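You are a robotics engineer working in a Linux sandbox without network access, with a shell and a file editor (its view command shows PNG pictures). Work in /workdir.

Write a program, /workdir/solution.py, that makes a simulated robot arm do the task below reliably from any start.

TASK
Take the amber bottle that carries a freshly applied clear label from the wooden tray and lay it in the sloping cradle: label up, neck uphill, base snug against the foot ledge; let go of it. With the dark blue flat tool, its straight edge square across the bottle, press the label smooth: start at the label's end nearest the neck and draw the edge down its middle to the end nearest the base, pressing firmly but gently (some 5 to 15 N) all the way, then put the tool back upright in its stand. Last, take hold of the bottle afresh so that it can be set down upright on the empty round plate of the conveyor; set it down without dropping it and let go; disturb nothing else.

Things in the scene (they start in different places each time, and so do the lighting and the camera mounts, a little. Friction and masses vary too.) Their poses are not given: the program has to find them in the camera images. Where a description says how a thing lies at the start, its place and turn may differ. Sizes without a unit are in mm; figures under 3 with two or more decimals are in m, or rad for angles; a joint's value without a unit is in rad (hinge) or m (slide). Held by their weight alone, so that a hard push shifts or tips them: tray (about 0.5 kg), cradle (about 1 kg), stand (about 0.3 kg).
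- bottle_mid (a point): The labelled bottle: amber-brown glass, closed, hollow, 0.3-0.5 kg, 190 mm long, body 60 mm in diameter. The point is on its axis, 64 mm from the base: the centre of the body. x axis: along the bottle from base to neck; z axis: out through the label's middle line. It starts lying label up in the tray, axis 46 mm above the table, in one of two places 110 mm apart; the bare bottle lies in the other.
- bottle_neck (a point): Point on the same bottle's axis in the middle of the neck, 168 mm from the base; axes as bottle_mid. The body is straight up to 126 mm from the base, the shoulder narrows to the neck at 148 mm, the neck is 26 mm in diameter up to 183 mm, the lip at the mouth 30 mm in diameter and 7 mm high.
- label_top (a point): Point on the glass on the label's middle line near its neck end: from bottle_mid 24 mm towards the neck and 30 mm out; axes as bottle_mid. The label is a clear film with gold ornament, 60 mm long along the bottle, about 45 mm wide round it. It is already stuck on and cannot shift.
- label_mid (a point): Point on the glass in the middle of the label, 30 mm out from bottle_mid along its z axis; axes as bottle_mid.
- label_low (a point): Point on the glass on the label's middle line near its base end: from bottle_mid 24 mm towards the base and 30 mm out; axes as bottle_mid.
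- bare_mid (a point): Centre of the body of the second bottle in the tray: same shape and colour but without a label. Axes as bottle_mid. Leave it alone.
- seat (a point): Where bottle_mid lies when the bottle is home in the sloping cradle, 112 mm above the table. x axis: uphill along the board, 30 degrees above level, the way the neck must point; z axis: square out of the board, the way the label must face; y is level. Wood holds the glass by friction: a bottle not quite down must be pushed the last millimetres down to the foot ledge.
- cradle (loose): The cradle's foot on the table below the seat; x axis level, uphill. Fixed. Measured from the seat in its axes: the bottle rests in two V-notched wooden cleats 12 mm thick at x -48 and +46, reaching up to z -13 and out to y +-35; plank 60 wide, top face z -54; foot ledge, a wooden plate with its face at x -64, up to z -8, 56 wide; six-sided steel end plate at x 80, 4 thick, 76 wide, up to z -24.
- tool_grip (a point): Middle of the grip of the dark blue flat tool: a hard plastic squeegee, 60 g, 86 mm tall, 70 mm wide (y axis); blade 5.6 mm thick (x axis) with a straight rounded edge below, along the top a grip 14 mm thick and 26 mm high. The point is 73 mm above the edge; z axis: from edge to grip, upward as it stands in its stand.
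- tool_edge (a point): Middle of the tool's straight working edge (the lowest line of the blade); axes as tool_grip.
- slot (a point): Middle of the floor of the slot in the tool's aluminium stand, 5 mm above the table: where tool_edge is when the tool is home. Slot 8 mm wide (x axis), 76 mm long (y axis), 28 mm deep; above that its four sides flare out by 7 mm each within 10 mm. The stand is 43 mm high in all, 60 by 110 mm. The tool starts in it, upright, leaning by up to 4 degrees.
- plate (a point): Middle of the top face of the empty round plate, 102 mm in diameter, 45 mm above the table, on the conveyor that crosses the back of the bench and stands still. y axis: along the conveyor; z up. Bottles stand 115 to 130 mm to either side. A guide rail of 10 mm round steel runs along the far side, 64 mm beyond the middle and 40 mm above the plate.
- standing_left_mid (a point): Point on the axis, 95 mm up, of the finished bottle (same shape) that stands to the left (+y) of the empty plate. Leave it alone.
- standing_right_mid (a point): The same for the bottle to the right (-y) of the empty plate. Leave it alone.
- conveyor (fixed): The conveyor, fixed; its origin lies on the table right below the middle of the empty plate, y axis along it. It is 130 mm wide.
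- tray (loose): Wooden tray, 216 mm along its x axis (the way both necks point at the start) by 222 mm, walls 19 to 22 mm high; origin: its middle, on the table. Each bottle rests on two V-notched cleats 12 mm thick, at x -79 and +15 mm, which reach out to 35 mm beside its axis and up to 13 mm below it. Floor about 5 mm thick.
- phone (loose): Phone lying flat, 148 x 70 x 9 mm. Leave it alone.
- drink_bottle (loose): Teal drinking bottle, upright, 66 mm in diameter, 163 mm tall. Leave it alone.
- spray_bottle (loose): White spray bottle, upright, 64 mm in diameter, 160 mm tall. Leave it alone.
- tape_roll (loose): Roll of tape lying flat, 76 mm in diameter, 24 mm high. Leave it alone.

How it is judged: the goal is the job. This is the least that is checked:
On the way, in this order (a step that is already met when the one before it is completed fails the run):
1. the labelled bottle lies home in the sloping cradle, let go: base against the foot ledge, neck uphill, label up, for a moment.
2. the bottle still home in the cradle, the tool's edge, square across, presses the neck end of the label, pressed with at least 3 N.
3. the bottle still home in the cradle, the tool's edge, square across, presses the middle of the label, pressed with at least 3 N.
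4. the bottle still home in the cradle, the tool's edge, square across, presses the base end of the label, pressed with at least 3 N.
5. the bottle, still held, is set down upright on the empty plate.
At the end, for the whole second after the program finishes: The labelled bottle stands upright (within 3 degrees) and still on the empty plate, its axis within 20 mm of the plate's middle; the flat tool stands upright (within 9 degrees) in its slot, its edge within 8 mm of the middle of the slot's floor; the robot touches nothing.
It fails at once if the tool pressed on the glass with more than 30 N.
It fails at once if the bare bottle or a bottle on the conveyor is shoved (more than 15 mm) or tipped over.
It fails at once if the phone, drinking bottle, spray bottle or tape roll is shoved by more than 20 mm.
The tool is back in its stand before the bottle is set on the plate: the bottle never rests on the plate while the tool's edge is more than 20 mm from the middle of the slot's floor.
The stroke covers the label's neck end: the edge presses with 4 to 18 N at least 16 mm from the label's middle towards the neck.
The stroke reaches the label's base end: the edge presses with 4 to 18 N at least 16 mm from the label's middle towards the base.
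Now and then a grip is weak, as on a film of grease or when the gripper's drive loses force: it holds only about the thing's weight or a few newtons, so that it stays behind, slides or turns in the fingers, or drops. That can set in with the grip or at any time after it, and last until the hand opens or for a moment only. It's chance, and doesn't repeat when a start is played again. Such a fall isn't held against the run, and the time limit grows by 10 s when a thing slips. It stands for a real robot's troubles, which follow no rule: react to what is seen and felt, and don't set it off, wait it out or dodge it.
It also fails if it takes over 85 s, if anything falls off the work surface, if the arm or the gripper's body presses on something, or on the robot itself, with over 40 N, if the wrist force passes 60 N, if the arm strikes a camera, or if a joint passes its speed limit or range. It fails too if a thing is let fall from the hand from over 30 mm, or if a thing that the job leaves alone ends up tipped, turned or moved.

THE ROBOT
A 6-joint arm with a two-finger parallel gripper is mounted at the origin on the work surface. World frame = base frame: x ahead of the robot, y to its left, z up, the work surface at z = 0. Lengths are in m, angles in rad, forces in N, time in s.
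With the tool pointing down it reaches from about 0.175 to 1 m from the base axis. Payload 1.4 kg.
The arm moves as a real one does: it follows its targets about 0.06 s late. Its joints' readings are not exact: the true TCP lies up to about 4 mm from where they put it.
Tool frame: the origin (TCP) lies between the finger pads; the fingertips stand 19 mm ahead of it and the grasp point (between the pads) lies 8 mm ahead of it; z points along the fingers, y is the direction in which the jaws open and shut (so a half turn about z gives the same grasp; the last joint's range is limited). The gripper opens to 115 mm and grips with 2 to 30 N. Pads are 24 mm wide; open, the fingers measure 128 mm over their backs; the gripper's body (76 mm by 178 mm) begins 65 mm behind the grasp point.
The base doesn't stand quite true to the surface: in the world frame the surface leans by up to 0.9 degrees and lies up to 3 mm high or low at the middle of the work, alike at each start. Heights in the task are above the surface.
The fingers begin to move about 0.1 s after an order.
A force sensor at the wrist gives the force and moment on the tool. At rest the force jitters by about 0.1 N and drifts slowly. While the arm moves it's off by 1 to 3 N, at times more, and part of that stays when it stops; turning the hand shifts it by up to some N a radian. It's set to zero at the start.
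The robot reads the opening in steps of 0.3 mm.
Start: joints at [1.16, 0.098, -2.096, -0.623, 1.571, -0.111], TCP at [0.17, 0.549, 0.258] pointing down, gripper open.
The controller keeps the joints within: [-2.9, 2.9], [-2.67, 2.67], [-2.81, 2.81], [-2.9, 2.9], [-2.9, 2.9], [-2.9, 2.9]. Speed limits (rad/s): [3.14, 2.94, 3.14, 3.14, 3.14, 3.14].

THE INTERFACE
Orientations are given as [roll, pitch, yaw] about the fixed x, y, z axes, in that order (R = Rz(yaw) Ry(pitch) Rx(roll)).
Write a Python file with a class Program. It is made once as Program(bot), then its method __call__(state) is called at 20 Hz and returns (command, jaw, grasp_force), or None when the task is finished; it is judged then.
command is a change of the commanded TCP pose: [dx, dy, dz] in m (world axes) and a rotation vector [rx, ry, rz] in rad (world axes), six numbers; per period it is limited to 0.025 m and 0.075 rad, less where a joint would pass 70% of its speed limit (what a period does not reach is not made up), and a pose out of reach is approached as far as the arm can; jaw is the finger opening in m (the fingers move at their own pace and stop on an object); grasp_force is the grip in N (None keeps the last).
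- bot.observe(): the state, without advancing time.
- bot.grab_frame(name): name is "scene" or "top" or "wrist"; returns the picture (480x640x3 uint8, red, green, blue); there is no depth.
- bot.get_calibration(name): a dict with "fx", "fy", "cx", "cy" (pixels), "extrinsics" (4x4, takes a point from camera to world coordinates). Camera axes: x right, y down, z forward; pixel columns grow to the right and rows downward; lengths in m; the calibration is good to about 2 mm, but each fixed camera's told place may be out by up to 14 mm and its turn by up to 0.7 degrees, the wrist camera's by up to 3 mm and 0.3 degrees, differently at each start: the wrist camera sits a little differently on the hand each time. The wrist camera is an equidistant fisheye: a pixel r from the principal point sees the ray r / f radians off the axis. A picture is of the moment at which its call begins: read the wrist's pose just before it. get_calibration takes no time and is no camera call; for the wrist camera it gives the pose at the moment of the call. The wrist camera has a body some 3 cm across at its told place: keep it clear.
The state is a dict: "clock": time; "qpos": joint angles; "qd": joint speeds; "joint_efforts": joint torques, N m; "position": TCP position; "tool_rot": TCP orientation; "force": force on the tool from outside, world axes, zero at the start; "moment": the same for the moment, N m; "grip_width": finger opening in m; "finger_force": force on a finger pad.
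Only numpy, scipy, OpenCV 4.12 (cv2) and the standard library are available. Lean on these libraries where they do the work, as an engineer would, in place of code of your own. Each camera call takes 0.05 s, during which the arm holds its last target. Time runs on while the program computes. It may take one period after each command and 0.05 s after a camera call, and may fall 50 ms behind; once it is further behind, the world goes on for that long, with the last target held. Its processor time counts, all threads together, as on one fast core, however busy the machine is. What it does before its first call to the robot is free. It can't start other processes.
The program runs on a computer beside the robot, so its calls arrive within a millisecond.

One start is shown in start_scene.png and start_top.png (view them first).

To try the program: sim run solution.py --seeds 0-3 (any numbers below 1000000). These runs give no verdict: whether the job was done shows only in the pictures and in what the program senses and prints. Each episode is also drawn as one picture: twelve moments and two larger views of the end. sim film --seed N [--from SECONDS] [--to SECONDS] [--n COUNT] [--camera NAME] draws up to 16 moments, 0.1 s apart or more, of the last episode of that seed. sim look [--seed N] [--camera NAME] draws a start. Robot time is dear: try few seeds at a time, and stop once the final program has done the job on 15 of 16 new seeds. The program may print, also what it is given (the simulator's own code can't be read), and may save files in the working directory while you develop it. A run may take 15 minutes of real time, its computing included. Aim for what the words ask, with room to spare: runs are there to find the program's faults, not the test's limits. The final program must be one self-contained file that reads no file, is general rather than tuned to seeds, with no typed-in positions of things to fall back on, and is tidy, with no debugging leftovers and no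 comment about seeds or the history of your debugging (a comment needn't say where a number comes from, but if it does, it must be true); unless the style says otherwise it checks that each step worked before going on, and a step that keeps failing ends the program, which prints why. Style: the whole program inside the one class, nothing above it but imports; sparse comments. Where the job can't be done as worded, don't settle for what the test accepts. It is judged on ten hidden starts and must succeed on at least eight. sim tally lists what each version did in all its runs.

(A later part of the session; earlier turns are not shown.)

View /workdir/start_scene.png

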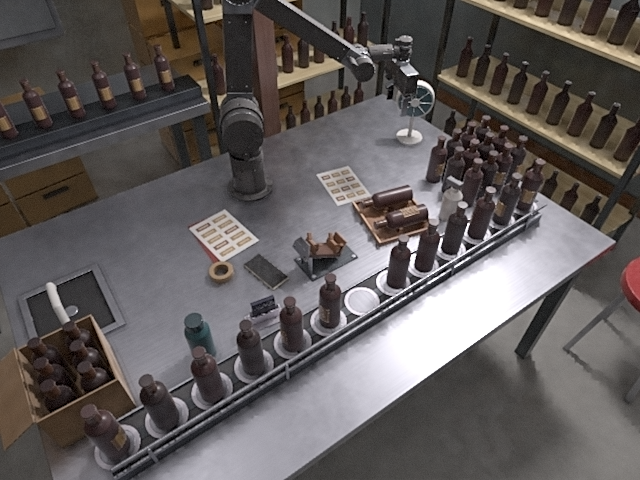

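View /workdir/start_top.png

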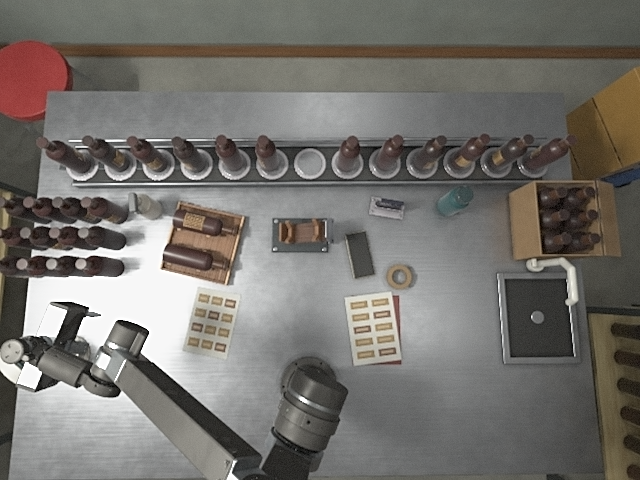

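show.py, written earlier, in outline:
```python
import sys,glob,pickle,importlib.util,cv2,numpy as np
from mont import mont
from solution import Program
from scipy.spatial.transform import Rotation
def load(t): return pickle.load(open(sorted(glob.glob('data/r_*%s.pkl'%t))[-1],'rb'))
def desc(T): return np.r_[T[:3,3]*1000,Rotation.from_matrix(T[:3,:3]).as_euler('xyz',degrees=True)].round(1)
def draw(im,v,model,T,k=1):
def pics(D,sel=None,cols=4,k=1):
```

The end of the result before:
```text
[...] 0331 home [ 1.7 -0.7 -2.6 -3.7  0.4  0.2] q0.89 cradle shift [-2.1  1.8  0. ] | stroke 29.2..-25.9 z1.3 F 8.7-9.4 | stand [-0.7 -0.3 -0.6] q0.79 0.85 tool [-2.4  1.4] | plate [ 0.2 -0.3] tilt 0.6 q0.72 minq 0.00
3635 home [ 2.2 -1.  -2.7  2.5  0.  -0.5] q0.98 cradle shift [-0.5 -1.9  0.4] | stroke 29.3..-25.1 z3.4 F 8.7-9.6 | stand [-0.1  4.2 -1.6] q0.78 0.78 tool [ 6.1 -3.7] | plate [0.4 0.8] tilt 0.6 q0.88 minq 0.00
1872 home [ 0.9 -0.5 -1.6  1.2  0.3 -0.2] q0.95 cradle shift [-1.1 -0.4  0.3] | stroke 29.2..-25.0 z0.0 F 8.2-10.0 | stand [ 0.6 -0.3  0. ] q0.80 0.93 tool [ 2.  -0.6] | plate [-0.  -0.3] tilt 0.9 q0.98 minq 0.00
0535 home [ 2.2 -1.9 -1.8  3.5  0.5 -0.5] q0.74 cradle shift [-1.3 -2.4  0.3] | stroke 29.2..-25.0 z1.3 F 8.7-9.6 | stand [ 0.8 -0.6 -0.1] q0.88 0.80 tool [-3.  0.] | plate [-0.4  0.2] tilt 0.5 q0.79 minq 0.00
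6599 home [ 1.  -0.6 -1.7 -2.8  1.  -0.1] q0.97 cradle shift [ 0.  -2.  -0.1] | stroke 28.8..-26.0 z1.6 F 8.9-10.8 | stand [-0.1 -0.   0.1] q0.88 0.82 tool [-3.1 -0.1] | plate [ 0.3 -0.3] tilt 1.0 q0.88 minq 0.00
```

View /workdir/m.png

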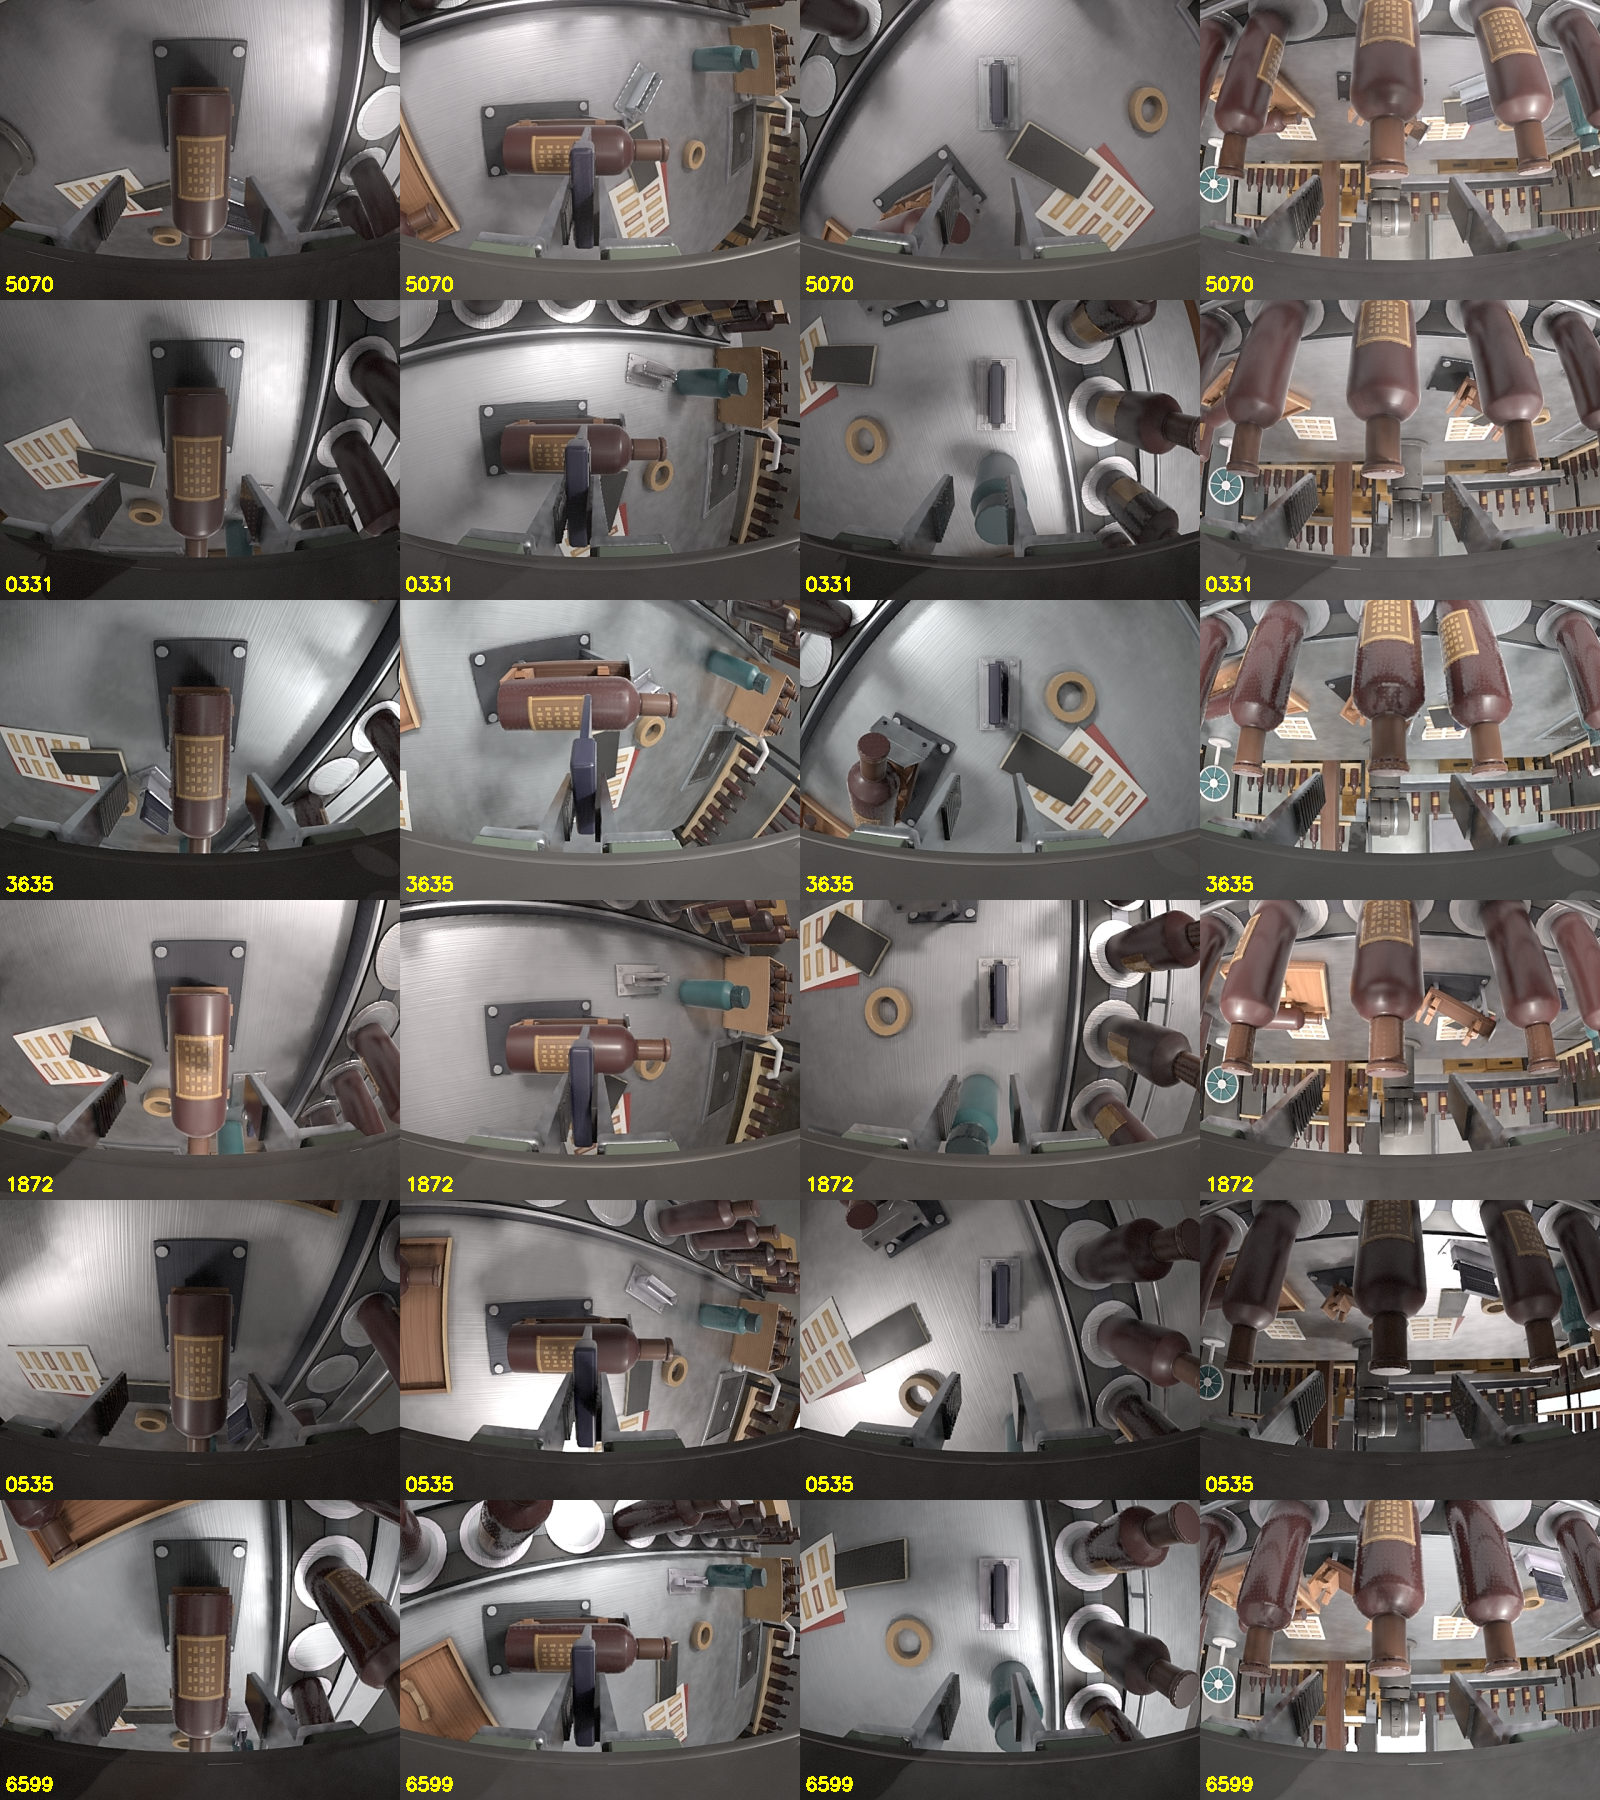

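```bash
cd /workdir; cat > t7.py <<'E'
from show import *
I=[]
for f in sorted(glob.glob('data/r_*.pkl')):
    D=pickle.load(open(f,'rb')); t=f[-8:-4]
    p=[x for x in D['fits'] if x[0]=='PLATE']
    if not p: continue
    im,cal,fe,st=D['views'][p[0][1][0]]; v=P.develop(im,cal,fe); im=im.copy(); o=[]
    im2,cal,fe,st=D['views'][-1]; v2=P.develop(im2,cal,fe); im2=im2.copy()
    for s in (1,-1):
        starts=[p[0][3]@P.pose(0,s*y,.064,pitch=-np.pi/2) for y in (.125,.1,.08,.15)]
        T,q=P.best_fit([v,v2],P.GLASS,starts,(1,8,8,.1,.2,.2),20,enough=1); draw(im,v,P.GLASS,T); draw(im2,v2,P.GLASS,T)
        o+=[((T-p[0][3])[:2,3]*1000),round(q,2)]
    print(t,*o); I.append(np.vstack([im,im2[:300]]))
mont(I[-8:],4)
for f in sorted(glob.glob('data/r_*.pkl'))[-14:]:
    D=pickle.load(open(f,'rb'))
    if len(D['fits'][0])<8: continue
    b=[x for x in D['fits'] if x[0]=='BOTTLE' and 'verify_home' in x[7]][0]; c=[x for x in D['fits'] if x[0]=='CRADLE' and 'verify_home' in x[7]][0]
    v=P.develop(*D['views'][b[1][0]][:3]); m=P.hidden_by(dict(parts=P.CRADLE['parts'][:-1]),c[3],P.BOTTLE,b[3])
    T,q=P.fit([v],m,c[3],(3,2,.5,.1,.1,.2)); print(f[-8:-4],desc(np.linalg.inv(T@P.pose(pitch=-np.pi/6))@b[3]),round(q,2))
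E
python3 t7.py; python3 show.py 3635 t 28 38 3 | cut -c1-150
```

View /workdir/m.png

```text
4963 [ -1.2 132.9] 0.53 [  -8.3 -132.9] 0.77
2663 [ -6.8 122.1] 0.65 [   3.8 -129.2] 0.7
3089 [ -0.8 123.2] 0.62 [  -5.  -107.2] 0.31
5737 [-3. 88.] 0.32 [  -2.  -113.3] 0.55
4336 [  0.7 149.3] 0.47 [  -2.  -126.2] 0.59
8422 [-8.6 89.6] 0.38 [  -3.9 -114.4] 0.76
8613 [ -6.2 129.2] 0.48 [   4.1 -116.7] 0.71
5629 [-4.4 84.3] 0.62 [  -1.8 -119.7] 0.79
5506 [ -2.2 151.9] 0.3 [ -7.7 -99.2] 0.41
5070 [ -8.7 145.2] 0.22 [   0.3 -122.7] 0.76
0331 [  3.  119.5] 0.77 [  -2.8 -117.8] 0.76
3635 [ -6.  127.1] 0.69 [  0.8 -93.2] 0.36
1872 [  3. 131.] 0.77 [  -7.  -138.9] 0.63
0535 [ -7.  138.3] 0.75 [  -0.5 -133.3] 0.63
6599 [ -8.2 118.1] 0.71 [ -7.5 -93.7] 0.55
8613 [ 1.  -1.2 -1.  -2.3  0.8 -0.2] 0.82
5629 [ 1.  -0.4 -2.3 -1.  -0.3  0.2] 1.0
5506 [ 0.9  0.3 -1.4  0.5  0.8 -0.2] 0.68
5070 [ 1.2  0.1 -2.1 -2.8  1.1  0.2] 1.0
0331 [ 1.  -0.3 -2.2 -3.7  0.4  0.2] 0.94
3635 [ 1.5 -0.3 -2.3  2.5  0.  -0.5] 0.97
1872 [ 1.2 -0.3 -1.7  1.2  0.3 -0.2] 0.8
0535 [ 1.  -0.9 -1.1  3.5  0.5 -0.5] 1.0
6599 [ 0.5 -0.3 -1.4 -2.8  1.  -0.1] 0.98
28.02 [401.   76.9 294.5] [ -0.1 -21.6  10.4] F [-0.4  1.   0.5] M [ 33.6 -15.7  -2.3] w 13.9 ff 29.9 smooth_label:238 stow_tool:285 move:538
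28.18 [402.2  47.  310.7] [ -0.4 -30.5  -0.7] F [-0.   0.4  0. ] M [ 28.8 -16.1  -2. ] w 13.9 ff 29.9 smooth_label:238 stow_tool:285 move:538
28.32 [402.2   5.2 312.5] [  0.7 -32.4  -2.5] F [ 0.3  0.2 -0.1] M [ 19.9 -17.   -1.5] w 13.9 ff 29.9 smooth_label:238 stow_tool:285 move:538
28.48 [402.3 -39.2 311.3] [  1.7 -31.7  -1.3] F [-0.5 -0.1 -0.7] M [ 11.4 -18.7  -0.8] w 13.9 ff 29.9 smooth_label:238 stow_tool:285 move:538
28.62 [403.4 -83.  311.7] [  1.7 -31.6  -1.7] F [ 0.4 -0.2  0.6] M [  2.9 -16.4  -0.8] w 13.9 ff 29.9 smooth_label:238 stow_tool:285 move:538
28.77 [ 404.7 -126.7  311.9] [  1.5 -29.2  -4.8] F [-1.   0.4 -0.4] M [ -6.2 -16.    0.4] w 13.9 ff 29.9 smooth_label:238 stow_tool:285 move:538
28.93 [ 407.  -166.9  307.4] [ -0.1 -19.  -16.8] F [-0.5 -0.   0.1] M [-16.7 -14.    1. ] w 13.9 ff 29.9 smooth_label:238 stow_tool:285 move:538
29.07 [ 408.1 -193.6  286.2] [ -0.7  -9.1 -27.8] F [-0.3 -0.3  0.3] M [-21.  -14.5   1.3] w 13.9 ff 29.9 smooth_label:238 stow_tool:285 move:538
29.23 [ 409.2 -207.1  249.9] [ -1.7  -0.  -36. ] F [-0.7 -0.2 -0.8] M [-22.9 -15.2   0.9] w 13.9 ff 29.9 smooth_label:238 stow_tool:285 move:538
29.38 [ 407.7 -207.6  203.4] [ -0.2   0.5 -25.6] F [ 0.4  0.4 -1.5] M [-22.6 -18.4  -0.3] w 13.9 ff 29.9 smooth_label:238 stow_tool:285 move:538
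29.52 [ 406.3 -206.6  169.6] [  1.2  -0.6 -12.2] F [ 0.1  0.4 -1.3] M [-22.3 -18.3   0.3] w 13.9 ff 29.9 smooth_label:238 stow_tool:285 move:538
29.68 [ 406.9 -206.9  153.9] [ 0.7 -0.2 -2. ] F [-0.5  0.2 -1. ] M [-22.1 -17.8   0.6] w 13.9 ff 29.9 smooth_label:238 stow_tool:285 move:538
29.82 [ 407.6 -207.3  152.4] [-0.1  0.2 -0.6] F [-0.6  0.2 -0.4] M [-20.7 -15.5   0.4] w 13.9 ff 29.9 smooth_label:238 stow_tool:291 tare:572
29.98 [ 407.9 -207.4  153.3] [-0.4  0.2 -3.5] F [-0.1 -0.1  0.1] M [-19.1 -16.6   0.1] w 13.9 ff 29.9 smooth_label:238 stow_tool:294 comply:580
30.12 [ 408.9 -208.   151.4] [-1.4  0.8 -7.5] F [ 0.1 -0.4  0. ] M [-20.9 -16.3   0.4] w 13.9 ff 29.9 smooth_label:238 stow_tool:294 comply:580
30.27 [ 407.6 -207.1  143. ] [-0.1 -0.1 -5.1] F [-0.   0.3  0.1] M [-20.9 -15.6   0.3] w 13.9 ff 29.9 smooth_label:238 stow_tool:294 comply:580
30.43 [ 407.5 -206.9  136.2] [ 0.  -0.2 -4.4] F [ 0.3 -0.3 -0.1] M [-21.1 -16.5  -0.1] w 13.9 ff 29.9 smooth_label:238 stow_tool:294 comply:580
30.57 [ 407.7 -207.1  130.5] [-0.2 -0.1 -4.6] F [-0.2 -0.1 -0.2] M [-20.9 -15.8  -0.4] w 13.9 ff 29.9 smooth_label:238 stow_tool:294 comply:580
30.73 [ 407.6 -207.1  124.4] [-0.1 -0.1 -4.6] F [ 0.1  0.1 -0.2] M [-20.3 -16.6   0.4] w 13.9 ff 29.9 smooth_label:238 stow_tool:294 comply:580
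30.88 [ 407.6 -207.   118.4] [-0.1 -0.1 -4.6] F [-0.1 -0.2  0.1] M [-21.1 -15.4  -0. ] w 13.9 ff 29.9 smooth_label:238 stow_tool:294 comply:580
31.02 [ 407.6 -207.1  112.4] [-0.1 -0.2 -4.6] F [-0.2 -0.3 -0.2] M [-20.1 -16.3  -0.7] w 13.9 ff 29.9 smooth_label:238 stow_tool:294 comply:580
31.18 [ 407.6 -207.   106.4] [-0.1 -0.2 -4.6] F [-0.1 -0.2  0. ] M [-20.6 -15.8   0.3] w 13.9 ff 29.9 smooth_label:238 stow_tool:294 comply:580
31.32 [ 407.6 -207.   100.4] [-0.1 -0.2 -4.6] F [ 0.1 -0.2 -0.1] M [-20.9 -16.    1. ] w 13.9 ff 29.9 smooth_label:238 stow_tool:294 comply:580
31.48 [ 407.6 -207.    94.4] [-0.2 -0.2 -3.2] F [-0.2 -0.3  0.4] M [-21.  -16.2  -0.5] w 13.9 ff 29.9 smooth_label:238 stow_tool:294 comply:580
31.62 [ 407.1 -206.7   90.3] [ 0.3 -0.6 -0.8] F [-0.4 -0.1 -0. ] M [-21.3 -14.5   0.2] w 13.9 ff 29.9 smooth_label:238 stow_tool:294 comply:580
31.77 [ 407.7 -207.1   89.7] [-0.4 -0.1 -2.1] F [-0.3 -0.   0.2] M [-19.7 -16.    0.4] w 13.9 ff 29.9 smooth_label:238 stow_tool:294 comply:580
31.93 [ 407.7 -207.1   87.9] [-0.4 -0.2 -2.1] F [-0.2 -0.3 -0. ] M [-20.3 -15.4   0.5] w 13.9 ff 29.9 smooth_label:238 stow_tool:294 comply:580
32.08 [ 407.5 -207.    85.8] [-0.2 -0.3 -1.7] F [-0.2 -0.3  0.1] M [-20.8 -15.2  -0. ] w 13.9 ff 29.9 smooth_label:238 stow_tool:294 comply:580
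32.23 [ 407.4 -207.2   84. ] [-0.1 -0.2 -1.7] F [ 0.  -0.2 -0. ] M [-20.1 -15.8   1.4] w 13.9 ff 29.9 smooth_label:238 stow_tool:294 comply:580
32.38 [ 408.  -207.7   83.8] [-0.7  0.3 -0.1] F [ 0.2 -0.4  2.4] M [-8.9 -8.5 -1.5] w 13.9 ff 29.9 smooth_label:238 stow_tool:301 release:433
32.52 [ 407.4 -207.3   83.7] [-0.1 -0.1  0. ] F [-0.  -0.1  0.6] M [-18.2 -13.2   0.3] w 23.6 ff 0.0 smooth_label:238 stow_tool:301 release:433
32.67 [ 407.2 -207.2   83.7] [ 0.1 -0.2  2.9] F [ 0.1 -0.1  0.4] M [-18.8 -13.6  -0.1] w 35.4 ff 0.0 smooth_label:238 stow_tool:302 move:538
32.83 [ 405.4 -206.    88.4] [ 1.9 -1.4 18.1] F [ 0.3  0.4 -0.3] M [-18.1 -15.7   0.9] w 36.1 ff 0.0 smooth_label:238 stow_tool:302 move:538
32.98 [ 405.3 -205.9  113.2] [ 2.  -1.5 22.8] F [-0.4  0.1  0.2] M [-18.9 -15.   -0.1] w 36.1 ff 0.0 smooth_label:238 stow_tool:302 move:538
33.12 [ 407.9 -207.9  144.8] [-0.7  0.5  4.5] F [-0.2  0.1  1.6] M [-16.4 -11.8   0.2] w 36.1 ff 0.0 smooth_label:238 stow_tool:302 move:538
33.27 [ 408.3 -208.1  153.4] [-1.2  1.  -3.1] F [-0.1 -0.2  0.6] M [-17.9 -13.1   0.6] w 36.1 ff 0.0 inspect_stand:205 view_from_above:550 move:538
33.42 [ 406.3 -206.7  150.4] [-2.6  4.3  6.2] F [-0.  -0.3  0.3] M [-21.  -15.8   0.2] w 36.1 ff 0.0 inspect_stand:205 view_from_above:550 move:538
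33.58 [ 401.3 -200.2  157.2] [-6.   9.7 15. ] F [ 0.4 -0.3  0. ] M [-20.  -14.6   0.7] w 36.1 ff 0.0 inspect_stand:205 view_from_above:550 move:538
33.73 [ 391.3 -186.4  175.7] [-7.2 11.6 17.4] F [ 0.2 -0.6  0.5] M [-12.8  -9.2   0.2] w 36.1 ff 0.0 inspect_stand:205 view_from_above:550 move:538
33.88 [ 379.2 -169.9  197.4] [-4.6  8.2 13.2] F [-0.4 -0.3  0.6] M [-5.7 -1.2 -0.5] w 36.1 ff 0.0 inspect_stand:205 view_from_above:550 move:538
34.02 [ 370.7 -157.8  213.8] [-0.7  2.5  5.2] F [-0.3  0.5  1. ] M [-0.   4.2 -0. ] w 36.1 ff 0.0 inspect_stand:205 view_from_above:550 move:538
34.17 [ 368.4 -153.8  220.2] [ 1.1 -0.7 -0.2] F [-0.3  0.   0.9] M [-0.1  3.8 -0.4] w 36.1 ff 0.0 view_from_above:550 move:540 settle:565
34.33 [ 369.3 -154.4  219.7] [ 0.2 -0.1  0.3] F [ 0.1 -0.2  0.5] M [-2.4  1.1  0.6] w 36.1 ff 0.0 view_from_above:550 move:540 settle:565
34.60 [ 369.5 -154.5  219.1] [-0.   0.   1.9] F [ 0.2 -0.1  0.4] M [-1.6  1.7 -0.8] w 36.1 ff 0.0 inspect_plate:311 view_from_above:552 move:538
34.75 [ 369.3 -154.3  221.1] [2.8 0.5 4.8] F [ 0.1 -0.1  0.3] M [-3.   3.3 -0.7] w 45.8 ff 0.0 inspect_plate:311 view_from_above:552 move:538
34.90 [ 374.  -153.3  228.4] [7.6 2.2 4.3] F [-0.  -0.1  0.3] M [-3.1  4.  -0.8] w 68.7 ff 0.0 inspect_plate:311 view_from_above:552 move:538
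35.05 [ 385.9 -150.2  237.2] [12.1  3.7  3.7] F [ 0.1 -0.5  0.2] M [-3.   3.6 -1.6] w 84.0 ff 0.0 inspect_plate:311 view_from_above:552 move:538
35.20 [ 404.6 -145.   245.6] [16.   4.9  1.7] F [-0.3 -0.2  1. ] M [-2.4  3.7 -0.9] w 85.0 ff 0.0 inspect_plate:311 view_from_above:552 move:538
35.35 [ 428.1 -138.4  251.5] [16.   4.9  1.4] F [-0.6 -0.2  0.6] M [-1.5  1.6 -0.3] w 85.0 ff 0.0 inspect_plate:311 view_from_above:552 move:538
35.50 [ 451.6 -131.6  256.4] [16.   4.8  2.2] F [ 0.5 -0.2  0.5] M [-1.9  1.3  0.3] w 85.0 ff 0.0 inspect_plate:311 view_from_above:552 move:538
35.65 [ 475.2 -124.9  262.1] [16.   4.8  2.1] F [-0.9 -0.6  1. ] M [-1.2  2.1 -0.6] w 85.0 ff 0.0 inspect_plate:311 view_from_above:552 move:538
35.80 [ 498.8 -118.3  267.8] [16.   4.8  2. ] F [-0.3 -0.4 -0.1] M [-2.7 -0.1  0.6] w 85.0 ff 0.0 inspect_plate:311 view_from_above:552 move:538
35.95 [ 522.3 -111.6  273.5] [16.   4.7  2. ] F [ 0.2 -0.8  1. ] M [-1.3  1.1  0.4] w 85.0 ff 0.0 inspect_plate:311 view_from_above:552 move:538
36.10 [ 545.9 -105.   279.2] [15.8  4.7  1.9] F [ 0.3 -0.7  0.7] M [-1.8 -0.7 -0.5] w 85.0 ff 0.0 inspect_plate:311 view_from_above:552 move:538
36.25 [568.8 -98.6 284.7] [12.1  3.7  1.1] F [1.4 0.1 0. ] M [-1.  -0.7 -1. ] w 85.0 ff 0.0 inspect_plate:311 view_from_above:552 move:538
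36.40 [586.4 -93.7 288.8] [ 6.6  2.3 -0.1] F [ 0.6  0.3 -0. ] M [-0.7 -1.1  0.6] w 85.0 ff 0.0 inspect_plate:311 view_from_above:552 move:538
36.55 [596.4 -90.8 291.1] [ 1.7  0.8 -1.2] F [ 0.9 -0.4  0.1] M [-1.1 -0.8 -0.4] w 85.0 ff 0.0 inspect_plate:311 view_from_above:552 move:538
36.70 [599.2 -89.9 291.4] [-0.7 -0.  -1.4] F [0.7 0.  0.5] M [ 0.1 -0.8 -0.7] w 85.0 ff 0.0 view_from_above:552 move:540 settle:565
36.90 [598.4 -89.7 290.5] [-4.   0.4 -1.8] F [ 0.8 -0.2  0.8] M [-1.1 -1.5 -0.5] w 85.0 ff 0.0 deliver:320 view_from_above:552 move:538
37.05 [591.9 -88.3 287.7] [-12.4   1.3  -3.6] F [ 1.3 -0.2  0.8] M [-1.5 -3.8 -1. ] w 85.0 ff 0.0 deliver:320 view_from_above:552 move:538
37.20 [573.6 -85.3 281.9] [-20.1   2.4  -5.8] F [ 1.1 -0.4  1.2] M [-1.  -2.9 -0.3] w 85.0 ff 0.0 deliver:320 view_from_above:552 move:538
37.35 [544.2 -80.7 272.8] [-26.2   3.4  -7.8] F [1.3 0.1 1. ] M [-1.  -1.3 -0.5] w 85.0 ff 0.0 deliver:320 view_from_above:552 move:538
37.50 [506.5 -74.8 261.2] [-24.2   3.   -7.1] F [ 0.4  0.2 -0.3] M [-0.   1.   0.3] w 85.0 ff 0.0 deliver:320 view_from_above:552 move:538
37.65 [471.9 -69.2 250.8] [-15.8   1.6  -4.8] F [-0.4  0.4  1. ] M [0.5 3.4 0.4] w 85.0 ff 0.0 deliver:320 view_from_above:552 move:538
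37.80 [449.  -65.7 244.2] [-7.9  0.4 -2.9] F [0.4 0.7 0.3] M [0.2 3.3 0.4] w 85.0 ff 0.0 deliver:320 view_from_above:552 move:538
37.95 [437.4 -63.9 240.8] [-0.6 -0.7 -0.8] F [0.7 0.3 0.6] M [ 1.2  3.6 -0.9] w 85.0 ff 0.0 deliver:320 view_from_above:552 move:538
```

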